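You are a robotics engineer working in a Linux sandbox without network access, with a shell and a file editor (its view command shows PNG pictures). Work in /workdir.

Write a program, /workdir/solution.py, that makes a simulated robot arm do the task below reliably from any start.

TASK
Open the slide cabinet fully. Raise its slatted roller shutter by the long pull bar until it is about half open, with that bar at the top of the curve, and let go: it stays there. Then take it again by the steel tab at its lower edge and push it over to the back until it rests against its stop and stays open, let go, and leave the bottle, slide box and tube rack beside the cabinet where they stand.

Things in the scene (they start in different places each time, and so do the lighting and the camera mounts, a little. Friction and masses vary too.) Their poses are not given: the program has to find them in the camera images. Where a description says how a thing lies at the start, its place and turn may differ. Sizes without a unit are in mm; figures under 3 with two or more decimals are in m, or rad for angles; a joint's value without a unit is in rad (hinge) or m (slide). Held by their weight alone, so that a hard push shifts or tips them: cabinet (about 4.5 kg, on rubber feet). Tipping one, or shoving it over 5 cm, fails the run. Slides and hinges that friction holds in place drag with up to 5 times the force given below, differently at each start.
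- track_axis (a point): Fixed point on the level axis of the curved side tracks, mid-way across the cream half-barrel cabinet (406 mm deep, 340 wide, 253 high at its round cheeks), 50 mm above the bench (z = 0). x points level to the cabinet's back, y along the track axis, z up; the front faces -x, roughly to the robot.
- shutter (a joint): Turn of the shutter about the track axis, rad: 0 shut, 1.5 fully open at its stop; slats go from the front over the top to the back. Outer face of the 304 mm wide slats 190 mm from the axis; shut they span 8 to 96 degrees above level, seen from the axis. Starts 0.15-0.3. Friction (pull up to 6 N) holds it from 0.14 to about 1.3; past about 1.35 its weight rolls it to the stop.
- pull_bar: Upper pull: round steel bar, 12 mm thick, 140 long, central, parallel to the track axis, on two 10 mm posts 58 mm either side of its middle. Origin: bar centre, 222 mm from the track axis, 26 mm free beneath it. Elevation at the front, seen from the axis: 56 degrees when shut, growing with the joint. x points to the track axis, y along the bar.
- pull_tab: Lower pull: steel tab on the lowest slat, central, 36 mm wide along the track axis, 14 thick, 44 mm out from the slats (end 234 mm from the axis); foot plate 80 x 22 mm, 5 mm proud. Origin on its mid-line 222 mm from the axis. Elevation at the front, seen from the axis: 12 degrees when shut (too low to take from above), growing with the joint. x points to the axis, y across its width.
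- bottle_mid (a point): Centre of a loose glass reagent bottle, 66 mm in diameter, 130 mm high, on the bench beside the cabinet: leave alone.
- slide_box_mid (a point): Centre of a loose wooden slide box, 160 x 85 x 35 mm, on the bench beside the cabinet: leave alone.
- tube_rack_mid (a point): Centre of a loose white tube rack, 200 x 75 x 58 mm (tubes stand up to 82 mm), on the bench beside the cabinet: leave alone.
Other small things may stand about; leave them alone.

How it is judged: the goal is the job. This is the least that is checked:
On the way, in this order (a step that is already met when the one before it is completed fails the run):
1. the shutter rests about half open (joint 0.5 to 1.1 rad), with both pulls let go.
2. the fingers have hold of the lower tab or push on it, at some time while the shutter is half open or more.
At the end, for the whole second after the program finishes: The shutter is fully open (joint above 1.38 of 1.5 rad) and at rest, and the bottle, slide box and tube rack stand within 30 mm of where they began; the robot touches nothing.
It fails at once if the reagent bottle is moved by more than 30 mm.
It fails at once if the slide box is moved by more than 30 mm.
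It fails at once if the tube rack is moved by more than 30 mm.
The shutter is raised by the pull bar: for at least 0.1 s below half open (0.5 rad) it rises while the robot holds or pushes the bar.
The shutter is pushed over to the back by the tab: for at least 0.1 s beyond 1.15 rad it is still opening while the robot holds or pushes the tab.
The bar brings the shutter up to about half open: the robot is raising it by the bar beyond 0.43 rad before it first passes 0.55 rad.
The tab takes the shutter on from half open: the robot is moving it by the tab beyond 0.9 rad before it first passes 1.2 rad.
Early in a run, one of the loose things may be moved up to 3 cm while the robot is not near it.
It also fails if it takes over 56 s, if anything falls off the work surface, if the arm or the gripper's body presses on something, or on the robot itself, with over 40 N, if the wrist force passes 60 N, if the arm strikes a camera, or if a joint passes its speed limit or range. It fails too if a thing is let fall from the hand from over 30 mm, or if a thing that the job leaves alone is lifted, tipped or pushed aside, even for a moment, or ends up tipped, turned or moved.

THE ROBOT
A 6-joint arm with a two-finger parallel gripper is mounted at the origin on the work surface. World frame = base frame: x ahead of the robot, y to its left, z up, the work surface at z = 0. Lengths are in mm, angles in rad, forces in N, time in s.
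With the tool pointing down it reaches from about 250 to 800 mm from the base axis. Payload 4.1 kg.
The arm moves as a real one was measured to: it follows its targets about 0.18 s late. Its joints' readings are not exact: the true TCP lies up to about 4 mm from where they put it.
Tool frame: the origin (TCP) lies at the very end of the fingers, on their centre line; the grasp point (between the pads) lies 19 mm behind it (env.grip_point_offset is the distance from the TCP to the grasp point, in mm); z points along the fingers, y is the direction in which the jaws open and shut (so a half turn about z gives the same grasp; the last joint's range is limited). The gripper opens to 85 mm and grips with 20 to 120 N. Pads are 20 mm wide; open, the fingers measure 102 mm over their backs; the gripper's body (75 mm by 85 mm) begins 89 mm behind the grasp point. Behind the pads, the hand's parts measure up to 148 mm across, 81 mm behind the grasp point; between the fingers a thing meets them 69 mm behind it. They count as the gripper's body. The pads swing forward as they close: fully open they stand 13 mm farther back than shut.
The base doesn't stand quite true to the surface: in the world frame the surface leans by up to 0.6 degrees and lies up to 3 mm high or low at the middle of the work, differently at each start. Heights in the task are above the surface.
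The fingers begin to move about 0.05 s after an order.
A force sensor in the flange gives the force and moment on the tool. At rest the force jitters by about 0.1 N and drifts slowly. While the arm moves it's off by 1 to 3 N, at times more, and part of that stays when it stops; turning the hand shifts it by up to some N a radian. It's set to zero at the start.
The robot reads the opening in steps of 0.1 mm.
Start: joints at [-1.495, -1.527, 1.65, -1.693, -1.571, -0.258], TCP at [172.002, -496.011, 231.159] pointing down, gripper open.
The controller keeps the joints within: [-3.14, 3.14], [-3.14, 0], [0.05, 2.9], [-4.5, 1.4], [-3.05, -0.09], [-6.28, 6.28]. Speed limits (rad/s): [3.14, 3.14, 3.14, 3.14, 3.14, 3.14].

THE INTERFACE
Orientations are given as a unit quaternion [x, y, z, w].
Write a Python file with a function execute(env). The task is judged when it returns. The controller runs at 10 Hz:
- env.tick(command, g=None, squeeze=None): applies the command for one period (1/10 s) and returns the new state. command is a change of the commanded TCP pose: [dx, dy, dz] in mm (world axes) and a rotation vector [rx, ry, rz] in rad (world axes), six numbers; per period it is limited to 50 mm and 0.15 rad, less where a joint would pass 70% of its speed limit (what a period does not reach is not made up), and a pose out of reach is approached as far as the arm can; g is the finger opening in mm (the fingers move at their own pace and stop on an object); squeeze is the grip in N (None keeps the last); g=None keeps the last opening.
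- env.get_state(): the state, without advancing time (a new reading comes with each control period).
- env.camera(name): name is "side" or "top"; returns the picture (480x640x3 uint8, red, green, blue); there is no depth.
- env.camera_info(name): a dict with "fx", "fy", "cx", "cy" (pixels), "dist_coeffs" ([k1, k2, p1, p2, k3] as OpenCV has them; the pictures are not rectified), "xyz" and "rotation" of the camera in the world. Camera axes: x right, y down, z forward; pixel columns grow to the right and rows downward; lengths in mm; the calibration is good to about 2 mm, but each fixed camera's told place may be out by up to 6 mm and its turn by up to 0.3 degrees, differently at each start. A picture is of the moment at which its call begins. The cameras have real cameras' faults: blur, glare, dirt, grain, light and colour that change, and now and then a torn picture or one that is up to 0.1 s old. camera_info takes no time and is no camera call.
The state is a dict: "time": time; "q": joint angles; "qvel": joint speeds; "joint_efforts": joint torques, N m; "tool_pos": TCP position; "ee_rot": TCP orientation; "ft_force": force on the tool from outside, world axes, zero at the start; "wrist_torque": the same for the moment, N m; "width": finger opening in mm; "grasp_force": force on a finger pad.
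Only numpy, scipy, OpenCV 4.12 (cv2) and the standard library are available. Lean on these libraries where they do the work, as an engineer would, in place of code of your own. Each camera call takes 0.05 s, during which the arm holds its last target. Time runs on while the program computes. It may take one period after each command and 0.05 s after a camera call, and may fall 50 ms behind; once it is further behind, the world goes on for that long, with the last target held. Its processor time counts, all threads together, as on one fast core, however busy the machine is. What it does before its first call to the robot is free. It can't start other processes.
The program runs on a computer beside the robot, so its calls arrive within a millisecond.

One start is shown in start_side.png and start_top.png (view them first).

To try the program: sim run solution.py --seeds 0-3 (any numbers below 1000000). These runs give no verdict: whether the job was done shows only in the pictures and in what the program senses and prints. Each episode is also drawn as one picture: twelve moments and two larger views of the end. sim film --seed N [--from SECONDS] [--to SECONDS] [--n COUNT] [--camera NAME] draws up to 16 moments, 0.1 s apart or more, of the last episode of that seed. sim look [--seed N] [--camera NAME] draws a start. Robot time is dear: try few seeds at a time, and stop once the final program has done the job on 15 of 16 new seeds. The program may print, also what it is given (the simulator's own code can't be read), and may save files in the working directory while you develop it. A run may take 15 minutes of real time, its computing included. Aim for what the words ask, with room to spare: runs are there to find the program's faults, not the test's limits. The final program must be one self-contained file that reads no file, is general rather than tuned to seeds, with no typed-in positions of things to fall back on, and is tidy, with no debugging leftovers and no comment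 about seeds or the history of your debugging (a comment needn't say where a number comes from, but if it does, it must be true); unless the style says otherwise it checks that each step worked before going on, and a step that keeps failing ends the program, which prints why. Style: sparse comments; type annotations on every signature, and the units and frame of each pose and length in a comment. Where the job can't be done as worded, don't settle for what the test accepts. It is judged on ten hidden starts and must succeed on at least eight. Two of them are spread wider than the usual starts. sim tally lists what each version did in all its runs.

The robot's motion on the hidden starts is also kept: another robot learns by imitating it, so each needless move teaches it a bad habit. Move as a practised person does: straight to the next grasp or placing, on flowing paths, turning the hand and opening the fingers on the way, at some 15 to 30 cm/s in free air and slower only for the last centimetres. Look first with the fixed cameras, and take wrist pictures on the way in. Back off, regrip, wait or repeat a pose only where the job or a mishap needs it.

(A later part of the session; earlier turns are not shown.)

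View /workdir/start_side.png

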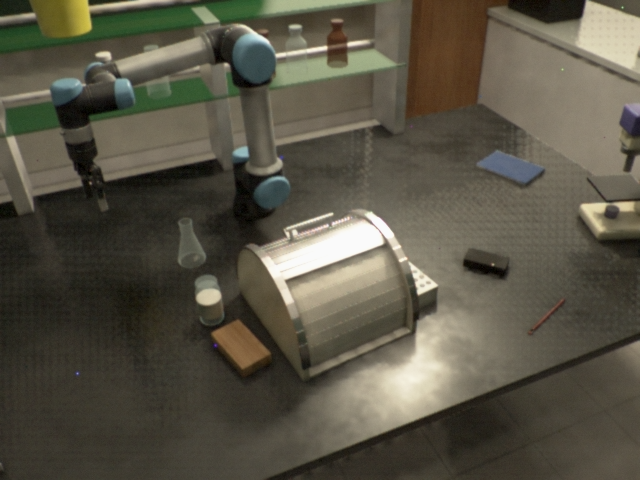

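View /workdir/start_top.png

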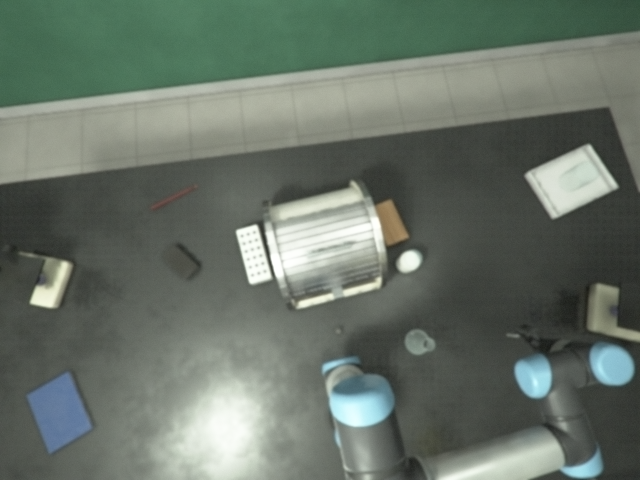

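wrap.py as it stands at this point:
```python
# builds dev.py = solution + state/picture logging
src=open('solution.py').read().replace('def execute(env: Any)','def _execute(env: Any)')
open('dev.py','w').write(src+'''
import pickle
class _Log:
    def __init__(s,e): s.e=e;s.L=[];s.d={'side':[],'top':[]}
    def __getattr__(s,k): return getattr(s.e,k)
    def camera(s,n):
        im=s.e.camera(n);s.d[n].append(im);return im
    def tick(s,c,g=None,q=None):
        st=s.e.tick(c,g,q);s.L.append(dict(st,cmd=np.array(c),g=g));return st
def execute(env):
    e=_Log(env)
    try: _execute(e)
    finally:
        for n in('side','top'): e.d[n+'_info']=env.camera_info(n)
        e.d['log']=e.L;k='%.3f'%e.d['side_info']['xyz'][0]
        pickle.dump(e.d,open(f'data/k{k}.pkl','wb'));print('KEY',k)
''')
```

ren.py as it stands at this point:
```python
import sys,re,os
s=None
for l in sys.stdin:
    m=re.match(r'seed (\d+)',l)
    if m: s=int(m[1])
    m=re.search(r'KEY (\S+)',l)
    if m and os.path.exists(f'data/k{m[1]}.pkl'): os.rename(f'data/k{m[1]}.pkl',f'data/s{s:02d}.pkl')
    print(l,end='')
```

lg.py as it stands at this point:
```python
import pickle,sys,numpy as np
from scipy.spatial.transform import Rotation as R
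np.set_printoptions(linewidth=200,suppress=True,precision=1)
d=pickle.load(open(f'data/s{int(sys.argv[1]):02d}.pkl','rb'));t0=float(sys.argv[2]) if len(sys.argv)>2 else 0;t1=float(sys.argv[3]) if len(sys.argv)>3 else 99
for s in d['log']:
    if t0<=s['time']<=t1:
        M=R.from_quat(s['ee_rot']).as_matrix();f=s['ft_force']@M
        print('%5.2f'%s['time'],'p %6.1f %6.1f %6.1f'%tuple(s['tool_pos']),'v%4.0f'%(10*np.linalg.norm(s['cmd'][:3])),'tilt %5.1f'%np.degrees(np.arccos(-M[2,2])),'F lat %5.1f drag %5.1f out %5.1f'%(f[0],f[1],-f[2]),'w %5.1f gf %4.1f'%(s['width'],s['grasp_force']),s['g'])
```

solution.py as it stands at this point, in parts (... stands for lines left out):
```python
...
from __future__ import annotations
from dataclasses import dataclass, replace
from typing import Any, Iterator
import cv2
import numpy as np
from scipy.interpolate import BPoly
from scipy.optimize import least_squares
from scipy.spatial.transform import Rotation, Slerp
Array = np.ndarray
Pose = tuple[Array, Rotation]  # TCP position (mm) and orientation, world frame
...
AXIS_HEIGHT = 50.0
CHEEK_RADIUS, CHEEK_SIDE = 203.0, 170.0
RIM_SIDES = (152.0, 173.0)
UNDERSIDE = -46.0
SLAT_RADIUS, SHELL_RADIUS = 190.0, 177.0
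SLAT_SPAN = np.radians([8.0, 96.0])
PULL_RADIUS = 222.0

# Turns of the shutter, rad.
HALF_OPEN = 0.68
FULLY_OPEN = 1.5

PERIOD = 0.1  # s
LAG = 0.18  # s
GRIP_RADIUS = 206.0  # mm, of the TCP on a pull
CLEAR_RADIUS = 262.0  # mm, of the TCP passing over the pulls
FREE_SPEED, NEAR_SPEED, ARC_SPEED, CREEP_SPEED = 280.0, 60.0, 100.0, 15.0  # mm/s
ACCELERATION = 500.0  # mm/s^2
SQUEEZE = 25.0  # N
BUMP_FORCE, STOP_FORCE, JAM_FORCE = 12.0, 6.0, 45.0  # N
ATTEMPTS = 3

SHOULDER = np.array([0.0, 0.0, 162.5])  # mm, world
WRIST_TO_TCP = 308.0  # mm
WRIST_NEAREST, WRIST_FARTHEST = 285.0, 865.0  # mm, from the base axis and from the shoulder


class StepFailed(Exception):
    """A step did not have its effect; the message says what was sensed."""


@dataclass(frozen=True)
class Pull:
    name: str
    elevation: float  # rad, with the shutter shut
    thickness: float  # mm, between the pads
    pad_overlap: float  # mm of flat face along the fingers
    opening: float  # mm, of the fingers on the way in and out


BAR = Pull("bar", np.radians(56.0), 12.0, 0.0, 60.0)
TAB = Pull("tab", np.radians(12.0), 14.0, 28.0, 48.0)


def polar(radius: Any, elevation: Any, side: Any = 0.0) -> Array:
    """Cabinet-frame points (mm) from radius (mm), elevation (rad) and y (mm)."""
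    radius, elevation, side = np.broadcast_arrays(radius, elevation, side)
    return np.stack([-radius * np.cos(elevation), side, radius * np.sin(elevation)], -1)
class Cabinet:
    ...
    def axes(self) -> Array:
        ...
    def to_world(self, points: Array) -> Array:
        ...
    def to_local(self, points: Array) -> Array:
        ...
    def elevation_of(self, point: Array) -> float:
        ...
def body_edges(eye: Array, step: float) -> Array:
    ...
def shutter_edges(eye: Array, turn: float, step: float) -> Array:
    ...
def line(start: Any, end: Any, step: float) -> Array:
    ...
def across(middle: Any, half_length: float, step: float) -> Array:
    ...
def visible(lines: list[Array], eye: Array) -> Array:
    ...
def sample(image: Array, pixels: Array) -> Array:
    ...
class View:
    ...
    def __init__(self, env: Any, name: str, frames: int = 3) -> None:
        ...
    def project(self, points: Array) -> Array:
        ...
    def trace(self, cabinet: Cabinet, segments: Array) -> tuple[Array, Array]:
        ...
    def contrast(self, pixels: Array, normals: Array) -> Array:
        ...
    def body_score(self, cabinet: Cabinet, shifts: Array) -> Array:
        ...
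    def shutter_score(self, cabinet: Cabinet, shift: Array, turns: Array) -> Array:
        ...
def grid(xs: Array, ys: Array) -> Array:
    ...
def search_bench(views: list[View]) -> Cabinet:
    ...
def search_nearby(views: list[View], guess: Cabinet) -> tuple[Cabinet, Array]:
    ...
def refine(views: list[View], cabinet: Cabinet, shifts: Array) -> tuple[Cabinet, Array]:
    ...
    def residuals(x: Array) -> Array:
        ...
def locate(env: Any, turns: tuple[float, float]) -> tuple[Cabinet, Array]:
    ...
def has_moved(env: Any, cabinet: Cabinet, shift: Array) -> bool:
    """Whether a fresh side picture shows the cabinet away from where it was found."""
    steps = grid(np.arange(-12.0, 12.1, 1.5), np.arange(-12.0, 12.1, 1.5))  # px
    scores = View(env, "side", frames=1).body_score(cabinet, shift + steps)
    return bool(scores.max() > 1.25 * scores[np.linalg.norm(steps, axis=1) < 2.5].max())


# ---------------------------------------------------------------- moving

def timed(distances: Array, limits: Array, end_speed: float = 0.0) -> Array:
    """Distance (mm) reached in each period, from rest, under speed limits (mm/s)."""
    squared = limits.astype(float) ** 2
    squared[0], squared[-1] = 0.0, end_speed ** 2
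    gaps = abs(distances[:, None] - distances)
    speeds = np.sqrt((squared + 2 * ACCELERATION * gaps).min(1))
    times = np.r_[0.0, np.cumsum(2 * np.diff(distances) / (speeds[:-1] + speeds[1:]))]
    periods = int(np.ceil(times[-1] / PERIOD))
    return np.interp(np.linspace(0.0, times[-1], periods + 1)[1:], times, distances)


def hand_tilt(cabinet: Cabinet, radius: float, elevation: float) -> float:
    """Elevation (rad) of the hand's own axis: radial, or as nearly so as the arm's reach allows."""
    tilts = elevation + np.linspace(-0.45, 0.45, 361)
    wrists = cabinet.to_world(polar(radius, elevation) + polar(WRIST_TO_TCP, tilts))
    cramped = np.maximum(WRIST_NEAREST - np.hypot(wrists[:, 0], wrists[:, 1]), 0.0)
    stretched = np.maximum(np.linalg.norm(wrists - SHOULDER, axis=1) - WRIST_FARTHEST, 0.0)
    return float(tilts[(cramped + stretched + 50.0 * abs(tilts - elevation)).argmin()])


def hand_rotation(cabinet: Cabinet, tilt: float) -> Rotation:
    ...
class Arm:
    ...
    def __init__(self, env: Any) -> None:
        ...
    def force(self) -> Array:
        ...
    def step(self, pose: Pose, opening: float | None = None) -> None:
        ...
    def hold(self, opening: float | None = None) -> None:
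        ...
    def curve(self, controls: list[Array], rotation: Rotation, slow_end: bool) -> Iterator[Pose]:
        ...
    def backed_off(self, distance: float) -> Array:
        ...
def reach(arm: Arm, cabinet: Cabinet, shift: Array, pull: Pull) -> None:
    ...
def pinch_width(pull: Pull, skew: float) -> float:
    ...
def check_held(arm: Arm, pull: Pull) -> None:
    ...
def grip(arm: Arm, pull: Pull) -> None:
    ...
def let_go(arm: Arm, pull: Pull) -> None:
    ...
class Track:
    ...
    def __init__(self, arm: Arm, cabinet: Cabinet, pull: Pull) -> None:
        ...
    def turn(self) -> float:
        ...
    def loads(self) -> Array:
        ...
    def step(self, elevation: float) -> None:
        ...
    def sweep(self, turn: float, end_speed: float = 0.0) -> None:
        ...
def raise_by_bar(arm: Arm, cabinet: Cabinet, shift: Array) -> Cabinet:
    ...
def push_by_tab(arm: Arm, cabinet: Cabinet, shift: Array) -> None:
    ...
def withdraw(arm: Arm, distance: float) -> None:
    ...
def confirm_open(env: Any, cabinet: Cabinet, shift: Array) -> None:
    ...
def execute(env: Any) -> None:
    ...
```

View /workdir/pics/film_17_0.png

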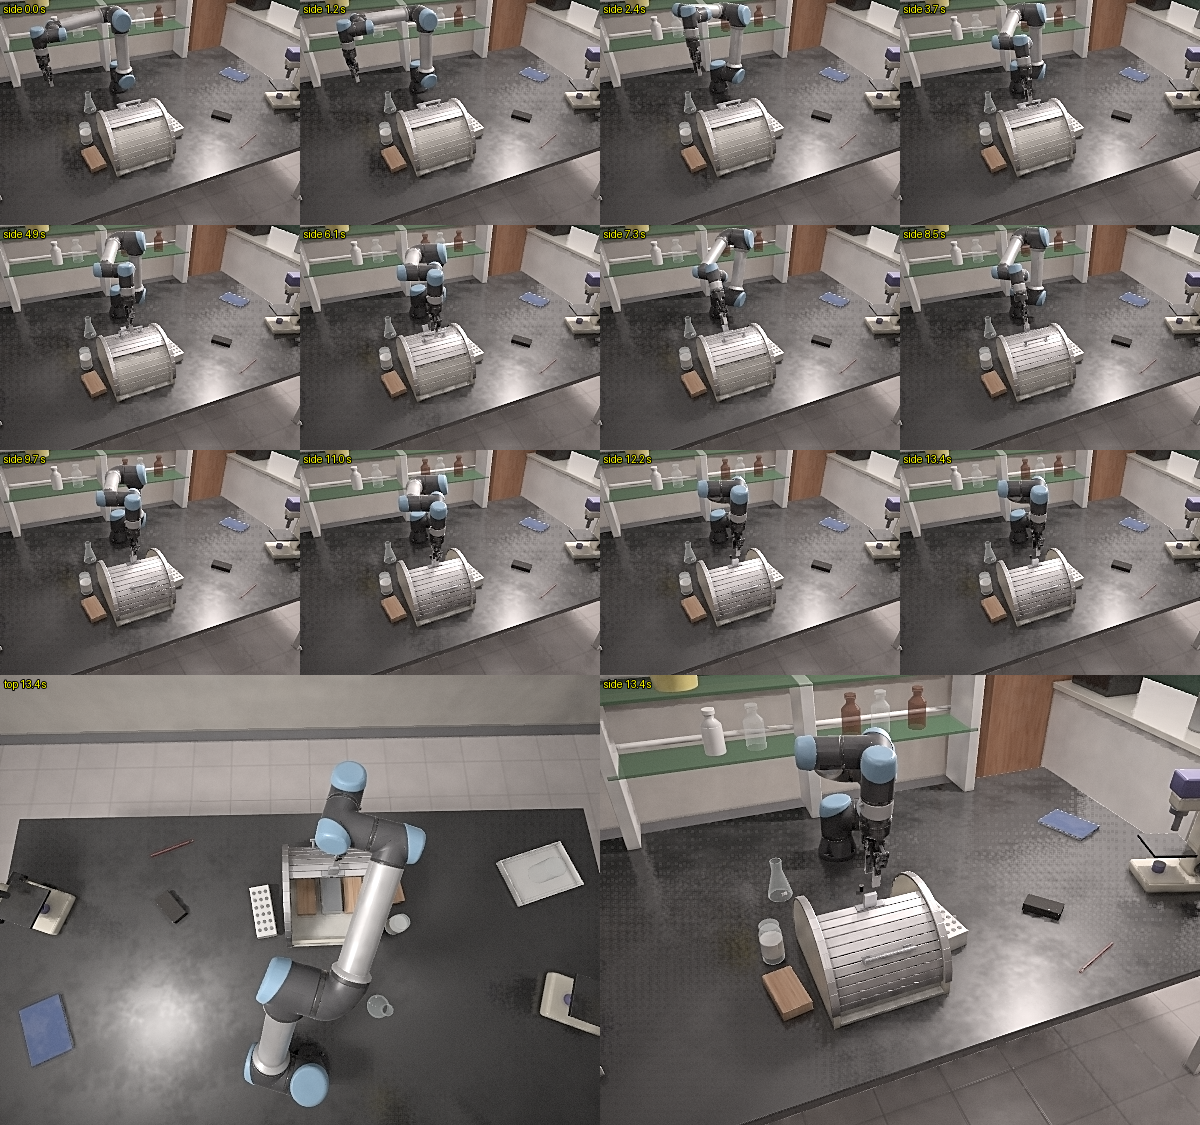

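```bash
cd /workdir; python3 - <<'E'
s=open('solution.py').read()
head=s[:s.index('def hand_tilt')]
def rep(a,b):
    global head
    assert a in head,a
    head=head.replace(a,b)
rep('''HALF_OPEN = 0.68
FULLY_OPEN = 1.5
''','''START_TURNS = (0.1, 0.38)
HALF_OPEN = 0.68
FULLY_OPEN = 1.5
''')
rep('''LAG = 0.18  # s
GRIP_RADIUS = 206.0  # mm, of the TCP on a pull
CLEAR_RADIUS = 262.0  # mm, of the TCP passing over the pulls
''','''PINCH_DEPTH = 15.0  # mm, from the TCP back to where the pads meet a pull
OPENING = 56.0  # mm, of the fingers on the way in and out
''')
rep('''mm/s^2
''','''mm/s^2
TURN_RATE = 0.9  # rad/s, of the hand in free air
''')
rep('45.0  # N','48.0  # N')
rep('''    pad_overlap: float  # mm of flat face along the fingers
    opening: float  # mm, of the fingers on the way in and out
''','')
rep('12.0, 0.0, 60.0)','12.0)');rep('14.0, 28.0, 48.0)','14.0)')
rep('''WRIST_NEAREST, WRIST_FARTHEST = 285.0, 865.0  # mm, from the base axis and from the shoulder
''','''WRIST_NEAREST = 295.0  # mm from the base axis; any nearer swings the elbow far back
WRIST_FARTHEST = 865.0  # mm from the shoulder; any farther straightens the elbow
''')
tail='''def grasp_pose(cabinet: Cabinet, elevation: float, offset: Any = (0.0, 0.0)) -> Pose:
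    """Pose on a pull at an elevation (rad), offset (mm) outward and along the track axis.

    The jaws open along the track. The fingers point at the axis, or as nearly so as the
    arm's reach allows.
    """
    pinch = polar(PULL_RADIUS + offset[0], elevation, offset[1])
    tilts = elevation + np.linspace(-0.4, 0.4, 401)
    wrists = cabinet.to_world(pinch + polar(WRIST_TO_TCP - PINCH_DEPTH, tilts))
    cramped = np.maximum(WRIST_NEAREST - np.hypot(wrists[:, 0], wrists[:, 1]), 0.0)
    stretched = np.maximum(np.linalg.norm(wrists - SHOULDER, axis=1) - WRIST_FARTHEST, 0.0)
    tilt = tilts[(cramped + stretched + 50.0 * abs(tilts - elevation)).argmin()]
    z, y = -polar(1.0, tilt), polar(1.0, tilt - np.pi / 2)
    rotation = Rotation.from_matrix(cabinet.axes @ np.c_[np.cross(y, z), y, z])
    return cabinet.to_world(pinch + PINCH_DEPTH * z), rotation


def behind(pose: Pose, distance: float) -> Array:
    """The world point (mm) a distance (mm) behind a TCP pose, along the fingers."""
    return pose[0] - pose[1].apply([0.0, 0.0, distance])


def curve(start: Pose, controls: list[Array], end: Pose, slow_end: bool) -> Iterator[Pose]:
    """One pose per period on a Bezier curve (controls in mm, world), turning on the way."""
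    bezier = BPoly(np.array([start[0], *controls, end[0]])[:, None], [0.0, 1.0])
    points = bezier(np.linspace(0.0, 1.0, 200))
    distances = np.r_[0.0, np.cumsum(np.linalg.norm(np.diff(points, axis=0), axis=1))]
    share = np.interp(distances, [20.0, max(distances[-1] - 30.0, 21.0)], [0.0, 1.0])
    share = share * share * (3.0 - 2.0 * share)
    bend = np.gradient(share, distances) * (end[1] * start[1].inv()).magnitude()  # rad/mm
    limits = TURN_RATE / np.maximum(bend, TURN_RATE / FREE_SPEED)
    if slow_end:
        limits[distances > distances[-1] - 22.0] = NEAR_SPEED
    turning = Slerp([0.0, 1.0], Rotation.concatenate([start[1], end[1]]))
    for distance in timed(distances, limits):
        position = np.array([np.interp(distance, distances, axis) for axis in points.T])
        yield position, turning(np.interp(distance, distances, share))


class Arm:
    """Keeps the commanded pose and the latest state."""

    def __init__(self, env: Any) -> None:
        self.env = env
        self.state = env.get_state()
        self.target = self.pose
        self.tare = np.zeros(3)  # N, world

    @property
    def pose(self) -> Pose:
        return np.array(self.state["tool_pos"]), Rotation.from_quat(self.state["ee_rot"])

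    @property
    def force(self) -> Array:
        """Force on the hand since the last tare: N, world."""
        return self.state["ft_force"] - self.tare

    def step(self, pose: Pose, opening: float | None = None) -> None:
        """Command a pose and a finger opening (mm) for one period."""
        turn = (pose[1] * self.target[1].inv()).as_rotvec()
        self.state = self.env.tick(np.r_[pose[0] - self.target[0], turn], opening, SQUEEZE)
        self.target = pose

    def close(self) -> None:
        self.tare = np.array(self.state["ft_force"])
        for _ in range(20):
            before = self.state["width"]
            self.step(self.target, 0.0)
            if self.state["width"] < OPENING - 10.0 and before - self.state["width"] < 1.0:
                return

    def open(self) -> None:
        for _ in range(15):
            self.step(self.target, OPENING)
            if self.state["width"] > OPENING - 20.0:
                return
        raise StepFailed("the fingers do not open")


# ---------------------------------------------------------------- the job

class Job:
    """The steps of the job, and what is known of the cabinet between them."""

    def __init__(self, env: Any) -> None:
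        self.env = env
        self.arm = Arm(env)
        self.lookout = self.arm.target  # leaves both cameras a free view
        self.cabinet: Cabinet | None = None
        self.shift = np.zeros(2)  # px, of the cabinet in the side picture

    def run(self) -> None:
        turns = START_TURNS
        if self.cabinet is not None:
            turns = (max(self.cabinet.turn - 0.2, 0.0), min(self.cabinet.turn + 0.2, 1.55))
        self.cabinet, self.shift = locate(self.env, turns)
        if self.cabinet.turn < HALF_OPEN - 0.1:
            self.raise_by_bar()
        if self.cabinet.turn < FULLY_OPEN - 0.05:
            self.push_by_tab()

    def raise_by_bar(self) -> None:
        self.take(BAR)
        for _ in self.carry(BAR, self.arc(BAR, HALF_OPEN, 0.0)):
            pass
        self.arm.open()
        self.note_turn(BAR)
        if abs(self.cabinet.turn - HALF_OPEN) > 0.08:
            raise StepFailed(f"the bar only came to {self.cabinet.turn:.2f} rad")

    def push_by_tab(self) -> None:
        self.take(TAB)
        creep = np.arange(FULLY_OPEN - 0.05, FULLY_OPEN + 0.1, CREEP_SPEED * PERIOD / PULL_RADIUS)
        drags: list[float] = []  # N
        for drag in self.carry(TAB, np.r_[self.arc(TAB, creep[0], CREEP_SPEED), creep[1:]]):
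            near_stop = self.cabinet.turn > FULLY_OPEN - 0.08
            if near_stop and len(drags) > 1 and drag > np.median(drags[-6:]) + STOP_FORCE:
                break
            drags.append(drag)
        else:
            raise StepFailed("the shutter's stop was not felt")
        print(f"stop felt at {self.cabinet.turn:.3f} rad")
        self.arm.open()
        start = self.arm.target
        for pose in curve(start, [], (behind(start, 80.0), start[1]), slow_end=False):
            self.arm.step(pose)
        if not shows_open(self.env, self.cabinet, self.shift):
            raise StepFailed("the shutter did not stay open")

    def take(self, pull: Pull) -> None:
        """Bring the fingers astride a pull in one sweep over the cabinet, and close them."""
        start = self.arm.target
        goal = grasp_pose(self.cabinet, pull.elevation + self.cabinet.turn)
        unchecked = start is self.lookout
        if start is self.lookout:
            controls = [self.rise_towards(goal), behind(goal, 210.0), behind(goal, 110.0)]
        else:
            controls = [behind(start, 60.0), behind(start, 95.0),
                        behind(goal, 100.0), behind(goal, 70.0)]
        for pose in curve(start, controls, goal, slow_end=True):
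            self.arm.step(pose, OPENING)
            if np.linalg.norm(self.arm.force) > BUMP_FORCE:
                raise StepFailed(f"the hand met something on its way to the {pull.name}")
            if unchecked and np.linalg.norm(goal[0] - pose[0]) < 110.0:
                unchecked = False
                if has_moved(self.env, self.cabinet, self.shift):
                    raise StepFailed("the cabinet has moved since it was found")
        self.arm.close()
        self.check_held(pull)

    def rise_towards(self, pose: Pose) -> Array:
        """A control point (mm, world) that lifts the way from the lookout over the cheeks."""
        point = 0.75 * self.lookout[0] + 0.25 * pose[0]
        point[2] = AXIS_HEIGHT + CHEEK_RADIUS + 120.0
        return point

    def arc(self, pull: Pull, turn: float, end_speed: float) -> Array:
        """The shutter's turn (rad) in each period, reaching a turn at end_speed (mm/s)."""
        start = self.cabinet.elevation_of(behind(self.arm.target, PINCH_DEPTH)) - pull.elevation
        distances = np.linspace(0.0, max((turn - start) * PULL_RADIUS, 1.0), 100)
        return start + timed(distances, np.full(100, ARC_SPEED), end_speed) / PULL_RADIUS

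    def carry(self, pull: Pull, turns: Array) -> Iterator[float]:
        """Move a held pull through turns (rad), yielding its drag (N) in each period."""
        offset = np.zeros(2)  # mm, outward and along the axis; gives way to the track
        for turn in turns:
            self.arm.step(grasp_pose(self.cabinet, pull.elevation + turn, offset))
            self.check_held(pull)
            self.note_turn(pull)
            force = self.arm.force @ self.cabinet.axes  # N, cabinet frame
            if np.linalg.norm(force) > JAM_FORCE:
                raise StepFailed(f"the shutter jams at {self.cabinet.turn:.2f} rad")
            elevation = pull.elevation + self.cabinet.turn
            strain = np.array([force @ polar(1.0, elevation), force[1]])
            offset += np.clip(0.025 * (strain - np.clip(strain, -2.0, 2.0)), -0.8, 0.8)
            yield float(force @ polar(1.0, elevation - np.pi / 2))

    def note_turn(self, pull: Pull) -> None:
        elevation = self.cabinet.elevation_of(behind(self.arm.pose, PINCH_DEPTH))
        self.cabinet = replace(self.cabinet, turn=elevation - pull.elevation)

    def check_held(self, pull: Pull) -> None:
        width = self.arm.state["width"]
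        if not pull.thickness / 2 < width < pull.thickness + 18.0:
            raise StepFailed(f"the {pull.name} is not between the pads (opening {width:.1f} mm)")

    def retire(self) -> None:
        """After a mishap, let go and return to where both cameras see the cabinet."""
        if self.arm.target is self.lookout:
            return
        here = self.arm.target
        self.arm.step((behind(here, 0.0 if self.arm.state["width"] < 35.0 else 15.0), here[1]))
        self.arm.open()
        start = self.arm.target
        controls = [behind(start, 110.0), behind(start, 210.0), self.rise_towards(start)]
        for pose in curve(start, controls, self.lookout, slow_end=False):
            self.arm.step(pose)
        self.arm.step(self.lookout)
        self.arm.tare = np.array(self.arm.state["ft_force"])


def execute(env: Any) -> None:
    job = Job(env)
    for attempt in range(1, ATTEMPTS + 1):
        try:
            job.run()
        except StepFailed as failure:
            print(f"attempt {attempt} failed: {failure}")
            job.retire()
        else:
            print("the shutter is fully open")
            return
    print(f"giving up after {ATTEMPTS} attempts")
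'''
rep('''# ---------------------------------------------------------------- moving''','''def shows_open(env: Any, cabinet: Cabinet, shift: Array) -> bool:
    """False if the side picture clearly shows the shutter short of its stop."""
    turns = np.arange(1.1, FULLY_OPEN + 0.04, 0.01)
    scores = View(env, "side").shutter_score(cabinet, shift, turns)
    return bool(scores.max() < 1.3 * scores[turns > FULLY_OPEN - 0.06].max())


# ---------------------------------------------------------------- moving''')
open('solution.py','w').write(head+tail)
E
cat > sm.py <<'E'
import pickle,sys,numpy as np,solution as S
from scipy.spatial.transform import Rotation as R
for n in sys.argv[1:]:
    d=pickle.load(open(f'data/s{int(n):02d}.pkl','rb'));L=d['log']
    f=np.array([s['ft_force']@R.from_quat(s['ee_rot']).as_matrix() for s in L]);g=np.array([s['grasp_force'] for s in L])>5;w=np.array([s['width'] for s in L])
    k=np.flatnonzero(np.diff(np.r_[0,g,0])).reshape(-1,2);q=np.array([s['q'] for s in L])
    print(n,' | '.join('w %.0f-%.0f lat %.0f drag %.0f/%.0f out %.0f..%.0f'%(w[a:b].min(),w[a:b].max(),abs(f[a:b,0]).max(),np.median(f[a:b,1]),f[a:b,1].max(),(-f[a:b,2]).min(),(-f[a:b,2]).max()) for a,b in k),'| free %.1f'%np.linalg.norm(f[~g],axis=1).max(),'q3 %.2f-%.2f'%(q[:,2].min(),q[:,2].max()),'elbow x %.0f'%(425*np.cos(q[:,1])*np.cos(q[:,0])).min())
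E
python3 wrap.py; sim run dev.py --seeds 2,9,6,13 | python3 ren.py; python3 sm.py 2 9 6 13
```

```text
seed 2: ran (13.64 s, 0.24 s of it while the program computed)
  peaks (forces smoothed over 0.04 s; joint_speed as a share of its limit): {'wrist_N': 15.32, 'joint_speed': 0.43}
  printed:
    cabinet at [ 548. -138.   50.] mm, yaw -0.546 rad, shutter 0.250 rad, fit 1.22
    stop felt at 1.503 rad
    the shutter is fully open
    KEY 1760.353
seed 9: ran (14.54 s, 0.24 s of it while the program computed)
  peaks (forces smoothed over 0.04 s; joint_speed as a share of its limit): {'wrist_N': 17.32, 'joint_speed': 0.47}
  printed:
    cabinet at [708.  50.  49.] mm, yaw 0.761 rad, shutter 0.268 rad, fit 0.95
    stop felt at 1.514 rad
    the shutter is fully open
    KEY 1787.389
seed 6: ran (14.45 s, 0.25 s of it while the program computed)
  peaks (forces smoothed over 0.04 s; joint_speed as a share of its limit): {'wrist_N': 15.84, 'joint_speed': 0.55}
  printed:
    cabinet at [678. -61.  52.] mm, yaw 0.004 rad, shutter 0.311 rad, fit 1.12
    stop felt at 1.532 rad
    the shutter is fully open
    KEY 1774.826
seed 13: ran (15.52 s, 0.22 s of it while the program computed)
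  peaks (forces smoothed over 0.04 s; joint_speed as a share of its limit): {'wrist_N': 16.06, 'joint_speed': 0.53}
  printed:
    cabinet at [656. 221.  51.] mm, yaw -0.319 rad, shutter 0.179 rad, fit 0.99
    stop felt at 1.537 rad
    the shutter is fully open
    KEY 1759.801
seed 2 drawn, picture: /workdir/pics/film_21_2.png
seed 6 drawn, picture: /workdir/pics/film_21_6.png
seed 9 drawn, picture: /workdir/pics/film_21_9.png
seed 13 drawn, picture: /workdir/pics/film_21_13.png
4 run
2 w 9-9 lat 5 drag 7/10 out -4..10 | w 13-14 lat 7 drag 5/11 out -9..13 | free 9.9 q3 0.96-2.37 elbow x -199
9 w 9-9 lat 5 drag 6/8 out -2..8 | w 12-12 lat 6 drag 3/14 out -5..14 | free 8.9 q3 0.10-1.91 elbow x -22
6 w 9-9 lat 1 drag 4/6 out 5..9 | w 12-12 lat 5 drag 0/9 out -1..15 | free 6.7 q3 0.07-2.28 elbow x -112
13 w 9-9 lat 3 drag 6/10 out 4..8 | w 12-12 lat 8 drag 2/10 out -0..13 | free 10.4 q3 0.07-2.01 elbow x -174
```

```bash
cd /workdir; python3 lg.py 13 | awk 'NR%2==0 || (NR>42&&NR<56)'; python3 -c "
import pickle,numpy as np
for n in(13,9,6):
  print(np.round([s['q'][2] for s in pickle.load(open(f'data/s{n:02d}.pkl','rb'))['log']][40::3],2))"; python3 lg.py 2 7.5 13
```

View /workdir/pics/film_21_2.png

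```text
 0.72 p  172.8 -494.4  232.3 v  64 tilt   0.0 F lat   0.3 drag  -0.3 out  -0.0 w  64.5 gf  0.0 56.0
 0.92 p  178.2 -484.3  239.3 v 173 tilt   0.0 F lat   0.9 drag   1.9 out  -0.0 w  56.0 gf  0.0 56.0
 1.12 p  191.2 -459.2  254.7 v 269 tilt   0.1 F lat   0.4 drag  -0.9 out   0.2 w  56.0 gf  0.0 56.0
 1.32 p  211.0 -419.2  274.9 v 279 tilt   0.6 F lat  -0.4 drag   0.2 out  -1.6 w  56.0 gf  0.0 56.0
 1.52 p  232.9 -372.6  294.1 v 279 tilt   1.5 F lat   0.3 drag  -0.5 out   0.9 w  56.0 gf  0.0 56.0
 1.72 p  254.9 -324.3  310.6 v 279 tilt   2.8 F lat   0.3 drag  -1.1 out   1.2 w  56.0 gf  0.0 56.0
 1.92 p  277.0 -275.2  324.7 v 279 tilt   4.4 F lat   0.7 drag   1.5 out  -0.2 w  56.0 gf  0.0 56.0
 2.12 p  299.2 -225.5  336.8 v 279 tilt   6.3 F lat  -0.1 drag  -0.8 out  -0.6 w  56.0 gf  0.0 56.0
 2.32 p  321.5 -175.6  347.1 v 279 tilt   8.3 F lat  -0.6 drag   0.6 out  -0.4 w  56.0 gf  0.0 56.0
 2.52 p  343.8 -125.4  355.6 v 279 tilt  10.5 F lat  -0.9 drag   1.4 out  -0.0 w  56.0 gf  0.0 56.0
 2.72 p  366.4  -75.2  362.2 v 279 tilt  12.7 F lat  -0.6 drag  -1.0 out  -2.3 w  56.0 gf  0.0 56.0
 2.92 p  389.2  -25.0  367.1 v 279 tilt  14.8 F lat  -1.2 drag   1.8 out  -0.1 w  56.0 gf  0.0 56.0
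 3.12 p  412.6   25.1  369.9 v 279 tilt  16.9 F lat  -1.7 drag   3.4 out   2.1 w  56.0 gf  0.0 56.0
 3.32 p  436.9   75.1  370.0 v 279 tilt  18.8 F lat  -2.1 drag   2.9 out  -1.2 w  56.0 gf  0.0 56.0
 3.52 p  462.1  124.6  366.4 v 279 tilt  20.5 F lat  -4.2 drag   3.2 out  -0.8 w  56.0 gf  0.0 56.0
 3.72 p  488.9  172.6  357.1 v 278 tilt  21.9 F lat  -3.5 drag   3.6 out  -0.9 w  56.0 gf  0.0 56.0
 3.97 p  522.0  222.0  333.4 v 265 tilt  23.1 F lat  -2.6 drag   1.9 out  -0.3 w  56.0 gf  0.0 56.0
 4.17 p  545.0  243.3  304.5 v 169 tilt  23.5 F lat  -4.6 drag   1.6 out  -2.3 w  56.0 gf  0.0 56.0
 4.37 p  561.3  249.6  275.4 v  73 tilt  23.7 F lat  -2.6 drag   2.7 out  -1.1 w  56.0 gf  0.0 56.0
 4.57 p  569.2  249.6  258.6 v  60 tilt  23.7 F lat  -2.6 drag   1.1 out   0.0 w  56.0 gf  0.0 56.0
 4.77 p  574.2  248.4  247.2 v  25 tilt  23.7 F lat  -2.7 drag   1.9 out  -1.2 w  56.0 gf  0.0 56.0
 4.87 p  575.7  247.9  243.3 v   0 tilt  23.7 F lat  -3.5 drag   2.2 out  -1.3 w  50.1 gf  0.0 0.0
 4.97 p  576.4  247.7  241.5 v   0 tilt  23.7 F lat  -2.8 drag   1.7 out  -1.0 w  35.1 gf  0.0 0.0
 5.07 p  576.8  247.6  240.9 v   0 tilt  23.7 F lat  -2.7 drag   2.2 out  -1.0 w  20.1 gf  0.0 0.0
 5.17 p  576.9  247.6  240.9 v   0 tilt  23.8 F lat  -1.5 drag   2.8 out   3.8 w   9.4 gf 27.7 0.0
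 5.27 p  576.9  247.6  240.9 v   0 tilt  23.8 F lat  -1.3 drag   3.3 out   3.6 w   9.4 gf 27.7 0.0
 5.37 p  576.9  247.6  240.9 v  21 tilt  23.7 F lat  -0.6 drag   5.0 out   4.9 w   9.4 gf 27.8 None
 5.47 p  577.5  247.4  241.2 v  61 tilt  23.3 F lat   0.5 drag  10.3 out   8.5 w   9.4 gf 28.1 None
 5.57 p  580.8  246.4  242.6 v  87 tilt  22.2 F lat   2.1 drag   9.6 out   8.3 w   9.4 gf 28.1 None
 5.67 p  586.6  244.5  245.1 v  88 tilt  20.5 F lat   2.4 drag   9.9 out   7.8 w   9.4 gf 28.1 None
 5.77 p  593.9  242.1  248.0 v  88 tilt  18.3 F lat   1.6 drag   8.6 out   6.9 w   9.4 gf 28.0 None
 5.87 p  601.6  239.6  250.6 v  88 tilt  16.0 F lat   0.7 drag   8.6 out   8.2 w   9.4 gf 28.0 None
 5.97 p  609.5  236.9  253.1 v  88 tilt  13.6 F lat  -0.3 drag   7.6 out   8.4 w   9.4 gf 27.9 None
 6.07 p  617.6  234.3  255.2 v  88 tilt  11.2 F lat  -0.7 drag   6.7 out   6.5 w   9.4 gf 27.9 None
 6.17 p  625.8  231.6  256.9 v  88 tilt   8.8 F lat  -2.2 drag   6.3 out   6.1 w   9.4 gf 27.8 None
 6.37 p  642.4  226.1  259.3 v  88 tilt   3.9 F lat  -1.0 drag   5.2 out   5.7 w   9.4 gf 27.7 None
 6.57 p  659.1  220.7  260.3 v  62 tilt   0.8 F lat  -2.9 drag   3.4 out   5.9 w   9.4 gf 27.8 None
 6.77 p  670.4  216.7  259.9 v   0 tilt   4.0 F lat  -2.1 drag  -0.8 out  -0.5 w  15.3 gf  0.0 56.0
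 6.97 p  672.9  215.6  259.3 v   0 tilt   4.9 F lat  -2.2 drag  -0.8 out   0.5 w  45.3 gf  0.0 56.0
 7.17 p  673.2  215.4  261.0 v  73 tilt   5.0 F lat  -3.1 drag  -1.1 out   0.1 w  56.0 gf  0.0 56.0
 7.37 p  673.7  215.3  274.3 v 170 tilt   4.9 F lat  -2.3 drag  -1.6 out   0.4 w  56.0 gf  0.0 56.0
 7.57 p  662.9  219.0  300.3 v 244 tilt   2.6 F lat  -1.8 drag  -2.0 out   1.5 w  56.0 gf  0.0 56.0
 7.77 p  628.7  231.6  313.4 v 188 tilt   5.1 F lat  -2.9 drag  -2.2 out   1.9 w  56.0 gf  0.0 56.0
 7.97 p  592.6  243.8  309.5 v 184 tilt  15.0 F lat  -1.3 drag   0.4 out  -0.7 w  56.0 gf  0.0 56.0
 8.17 p  558.7  255.3  297.2 v 231 tilt  25.1 F lat  -3.6 drag   0.5 out  -1.8 w  56.0 gf  0.0 56.0
 8.37 p  526.3  266.3  273.0 v 171 tilt  34.2 F lat  -3.4 drag   5.4 out   0.2 w  56.0 gf  0.0 56.0
 8.57 p  516.5  268.4  243.9 v  77 tilt  38.2 F lat  -3.6 drag   4.4 out  -1.2 w  56.0 gf  0.0 56.0
 8.77 p  521.4  266.1  227.5 v  59 tilt  39.0 F lat  -2.4 drag   3.3 out  -1.0 w  56.0 gf  0.0 56.0
 8.97 p  527.9  263.8  217.3 v  25 tilt  39.1 F lat  -2.5 drag   4.5 out  -0.9 w  56.0 gf  0.0 56.0
 9.17 p  531.4  262.6  212.5 v   0 tilt  39.1 F lat  -3.0 drag   3.6 out  -1.3 w  35.1 gf  0.0 0.0
 9.37 p  531.7  262.7  211.8 v   0 tilt  39.1 F lat  -1.0 drag   8.8 out   7.2 w  12.2 gf 27.9 0.0
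 9.57 p  531.8  262.7  211.8 v  24 tilt  39.1 F lat  -0.1 drag   9.0 out   8.2 w  12.2 gf 28.1 None
 9.77 p  536.0  261.3  215.3 v  92 tilt  37.5 F lat   1.8 drag   8.7 out  13.4 w  12.2 gf 28.4 None
 9.97 p  548.2  257.4  224.6 v  93 tilt  33.3 F lat   2.5 drag   7.6 out  10.6 w  12.2 gf 28.2 None
10.17 p  562.9  252.6  233.9 v  93 tilt  28.2 F lat  -2.6 drag   6.2 out   2.3 w  12.2 gf 27.5 None
10.37 p  578.6  247.5  242.2 v  93 tilt  23.1 F lat  -2.5 drag   4.2 out   1.8 w  12.2 gf 27.2 None
10.57 p  595.1  242.0  249.0 v  93 tilt  18.0 F lat  -4.4 drag   4.0 out   1.9 w  12.2 gf 27.2 None
10.77 p  612.2  236.4  254.4 v  93 tilt  12.9 F lat  -5.0 drag   3.1 out   0.3 w  12.2 gf 27.3 None
10.97 p  629.7  230.7  258.1 v  93 tilt   7.8 F lat  -5.2 drag   2.2 out   3.3 w  12.2 gf 27.4 None
11.17 p  647.5  224.8  260.3 v  93 tilt   2.7 F lat  -4.2 drag   0.1 out   3.2 w  12.2 gf 27.5 None
11.37 p  664.6  219.2  260.9 v  38 tilt   2.1 F lat  -5.8 drag  -1.8 out   6.7 w  12.2 gf 27.7 None
11.57 p  673.6  216.2  260.6 v  14 tilt   4.7 F lat  -7.3 drag  -0.8 out   5.5 w  12.2 gf 27.7 None
11.77 p  677.0  215.1  260.5 v  14 tilt   5.8 F lat  -7.2 drag  -1.5 out   3.6 w  12.2 gf 27.6 None
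11.97 p  679.8  214.2  260.3 v  14 tilt   6.7 F lat  -6.3 drag  -2.5 out   1.9 w  12.2 gf 27.5 None
12.17 p  682.5  213.4  260.0 v  14 tilt   7.4 F lat  -6.2 drag  -2.2 out   1.7 w  12.2 gf 27.4 None
12.37 p  685.2  212.5  259.8 v  14 tilt   8.2 F lat  -6.0 drag  -2.0 out   1.1 w  12.2 gf 27.4 None
12.57 p  687.9  211.6  259.5 v  14 tilt   9.0 F lat  -5.4 drag  -2.3 out  -0.0 w  12.2 gf 27.4 None
12.77 p  690.7  210.7  259.1 v  16 tilt   9.7 F lat  -5.3 drag  -2.3 out   0.9 w  12.2 gf 27.3 None
12.97 p  692.5  210.2  258.6 v   0 tilt   9.7 F lat  -4.0 drag  -1.6 out   1.5 w  18.3 gf  0.0 56.0
13.17 p  694.3  209.2  258.4 v   0 tilt   9.4 F lat  -2.5 drag  -1.2 out   1.3 w  48.1 gf  0.0 56.0
13.37 p  694.6  209.1  259.6 v  59 tilt   9.4 F lat  -2.8 drag  -1.2 out   1.0 w  56.0 gf  0.0 None
13.57 p  696.5  208.6  270.4 v 138 tilt   9.4 F lat  -2.4 drag  -1.2 out  -0.4 w  56.0 gf  0.0 None
13.77 p  701.6  207.5  295.9 v 138 tilt   9.4 F lat  -3.2 drag  -3.0 out   1.5 w  56.0 gf  0.0 None
13.97 p  703.2  205.4  318.7 v  59 tilt   9.2 F lat  -3.0 drag  -1.4 out   1.4 w  56.0 gf  0.0 None
[1.68 1.7  1.7  1.67 1.51 1.32 1.1  0.9  0.87 0.82 0.94 1.37 1.74 1.96
 2.   2.01 2.01 1.98 1.85 1.68 1.5  1.29 1.05 0.87 0.81 0.75 0.7  0.64
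 0.63 0.63 0.49 0.12]
[1.5  1.49 1.37 1.18 0.95 0.82 0.8  0.73 1.02 1.42 1.74 1.88 1.91 1.91
 1.91 1.85 1.71 1.55 1.36 1.15 0.91 0.79 0.74 0.68 0.66 0.66 0.64 0.45
 0.1 ]
[1.65 1.55 1.32 1.06 0.9  0.88 0.82 1.17 1.66 2.09 2.26 2.28 2.28 2.28
 2.19 1.99 1.78 1.54 1.29 1.   0.86 0.79 0.73 0.66 0.63 0.63 0.56 0.21]
 7.59 p  432.4  -67.5  215.6 v  25 tilt  32.3 F lat   2.0 drag  -0.2 out   1.7 w  56.0 gf  0.0 56.0
 7.69 p  434.2  -68.6  212.1 v   0 tilt  32.4 F lat   2.4 drag   1.0 out   0.7 w  50.1 gf  0.0 0.0
 7.79 p  435.0  -69.1  210.4 v   0 tilt  32.4 F lat   1.8 drag   1.2 out   1.2 w  35.1 gf  0.0 0.0
 7.89 p  435.1  -69.1  209.5 v   0 tilt  32.3 F lat   2.4 drag   6.9 out   6.6 w  20.2 gf  2.9 0.0
 7.99 p  435.6  -69.4  209.9 v   0 tilt  32.4 F lat   2.8 drag   4.7 out  10.5 w  13.9 gf 25.0 0.0
 8.09 p  435.6  -69.4  210.0 v   0 tilt  32.4 F lat   2.7 drag   4.6 out  12.7 w  13.9 gf 25.0 0.0
 8.19 p  435.8  -69.5  210.1 v  27 tilt  32.5 F lat   2.8 drag   4.7 out  12.4 w  13.9 gf 24.7 None
 8.29 p  436.8  -70.2  211.1 v  77 tilt  32.8 F lat   3.1 drag   6.4 out  12.5 w  13.7 gf 23.8 None
 8.39 p  439.8  -72.0  213.7 v  99 tilt  33.4 F lat   3.0 drag   7.0 out  10.8 w  13.2 gf 23.8 None
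 8.49 p  444.7  -75.0  217.9 v  93 tilt  33.6 F lat   4.2 drag   7.1 out   9.2 w  12.5 gf 25.4 None
 8.59 p  450.7  -78.6  222.7 v  93 tilt  32.4 F lat   4.2 drag   8.0 out   7.2 w  12.5 gf 25.2 None
 8.69 p  457.3  -82.7  227.5 v  93 tilt  30.4 F lat   5.1 drag   8.0 out   5.4 w  12.5 gf 24.9 None
 8.79 p  464.0  -86.8  232.0 v  93 tilt  28.0 F lat   5.2 drag   6.6 out   3.2 w  12.5 gf 24.5 None
 8.89 p  471.0  -91.1  236.1 v  93 tilt  25.5 F lat   5.0 drag   7.5 out  -0.7 w  12.5 gf 24.4 None
 8.99 p  478.1  -95.5  239.8 v  93 tilt  22.9 F lat   5.9 drag   7.6 out  -2.3 w  12.5 gf 24.4 None
 9.09 p  485.4 -100.0  243.2 v  93 tilt  20.4 F lat   5.7 drag   6.4 out  -5.9 w  12.5 gf 24.4 None
 9.19 p  492.8 -104.6  246.2 v  93 tilt  17.8 F lat   4.3 drag   6.0 out  -8.6 w  12.5 gf 24.4 None
 9.29 p  500.4 -109.3  248.8 v  93 tilt  15.2 F lat   5.1 drag   5.3 out  -7.9 w  12.5 gf 24.4 None
 9.39 p  508.1 -114.0  251.0 v  93 tilt  12.7 F lat   6.0 drag   4.9 out  -7.3 w  12.5 gf 24.4 None
 9.49 p  515.9 -118.8  252.9 v  93 tilt  10.1 F lat   6.0 drag   4.9 out  -7.6 w  12.5 gf 24.5 None
 9.59 p  523.7 -123.7  254.3 v  93 tilt   7.6 F lat   6.5 drag   4.6 out  -7.0 w  12.5 gf 24.5 None
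 9.69 p  531.6 -128.5  255.3 v  92 tilt   5.1 F lat   6.1 drag   3.7 out  -6.6 w  12.5 gf 24.6 None
 9.79 p  539.6 -133.4  255.9 v  92 tilt   2.5 F lat   6.6 drag   4.5 out  -5.8 w  12.5 gf 24.6 None
 9.89 p  547.4 -138.2  256.1 v  80 tilt   0.1 F lat   6.0 drag   4.0 out  -5.5 w  12.5 gf 24.7 None
 9.99 p  554.7 -142.7  255.9 v  37 tilt   2.3 F lat   5.0 drag   4.2 out  -1.6 w  12.5 gf 24.9 None
10.09 p  559.8 -145.9  255.6 v  14 tilt   3.9 F lat   4.7 drag   2.3 out  -0.5 w  12.5 gf 25.1 None
10.19 p  562.8 -147.7  255.3 v  14 tilt   4.9 F lat   5.4 drag   3.3 out  -1.0 w  12.5 gf 25.1 None
10.29 p  564.5 -148.7  255.1 v  14 tilt   5.5 F lat   5.0 drag   2.8 out  -2.0 w  12.5 gf 25.1 None
10.39 p  565.9 -149.6  255.0 v  14 tilt   6.0 F lat   4.6 drag   3.7 out  -1.1 w  12.5 gf 25.1 None
10.49 p  567.1 -150.4  254.8 v  14 tilt   6.4 F lat   5.1 drag   3.5 out  -1.6 w  12.5 gf 25.1 None
10.59 p  568.4 -151.1  254.7 v  14 tilt   6.8 F lat   4.6 drag   3.2 out  -1.0 w  12.5 gf 25.1 None
10.69 p  569.5 -151.8  254.5 v  14 tilt   7.2 F lat   3.1 drag   2.9 out  -0.5 w  12.5 gf 25.2 None
10.79 p  570.7 -152.6  254.3 v  14 tilt   7.6 F lat   4.4 drag   3.0 out  -0.8 w  12.5 gf 25.2 None
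10.89 p  571.9 -153.3  254.2 v  14 tilt   7.9 F lat   4.6 drag   3.0 out  -0.4 w  12.5 gf 25.2 None
10.99 p  572.7 -153.8  254.0 v  14 tilt   8.4 F lat   4.9 drag  11.2 out   1.9 w  12.5 gf 25.5 None
11.09 p  573.9 -154.4  253.8 v   0 tilt   8.7 F lat   2.3 drag   0.3 out  -0.1 w  18.5 gf  0.0 56.0
11.19 p  575.2 -155.1  253.7 v   0 tilt   8.8 F lat   2.1 drag   0.4 out   0.1 w  33.5 gf  0.0 56.0
11.29 p  575.4 -155.2  253.7 v   0 tilt   8.9 F lat   1.9 drag   0.8 out   0.3 w  48.5 gf  0.0 56.0
11.39 p  575.5 -155.3  253.8 v  20 tilt   8.9 F lat   2.4 drag   0.8 out  -0.2 w  56.0 gf  0.0 None
11.49 p  575.6 -155.4  255.0 v  59 tilt   9.0 F lat   2.5 drag   0.4 out  -0.9 w  56.0 gf  0.0 None
11.59 p  576.1 -155.7  258.7 v  99 tilt   9.0 F lat   1.4 drag   0.1 out  -1.6 w  56.0 gf  0.0 None
11.69 p  577.1 -156.3  265.8 v 138 tilt   9.0 F lat   2.3 drag   0.2 out  -1.4 w  56.0 gf  0.0 None
11.79 p  578.7 -157.2  276.5 v 168 tilt   9.0 F lat   2.0 drag   0.5 out   0.1 w  56.0 gf  0.0 None
11.89 p  580.7 -158.4  290.4 v 138 tilt   9.0 F lat   2.7 drag   0.0 out  -0.3 w  56.0 gf  0.0 None
11.99 p  582.6 -159.6  304.4 v  99 tilt   8.9 F lat   2.2 drag   0.6 out   0.8 w  56.0 gf  0.0 None
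12.09 p  584.2 -160.6  316.2 v  59 tilt   8.9 F lat   1.9 drag   1.1 out  -0.4 w  56.0 gf  0.0 None
12.19 p  585.2 -161.2  324.6 v  20 tilt   8.9 F lat   2.0 drag  -0.3 out   0.5 w  56.0 gf  0.0 None
```

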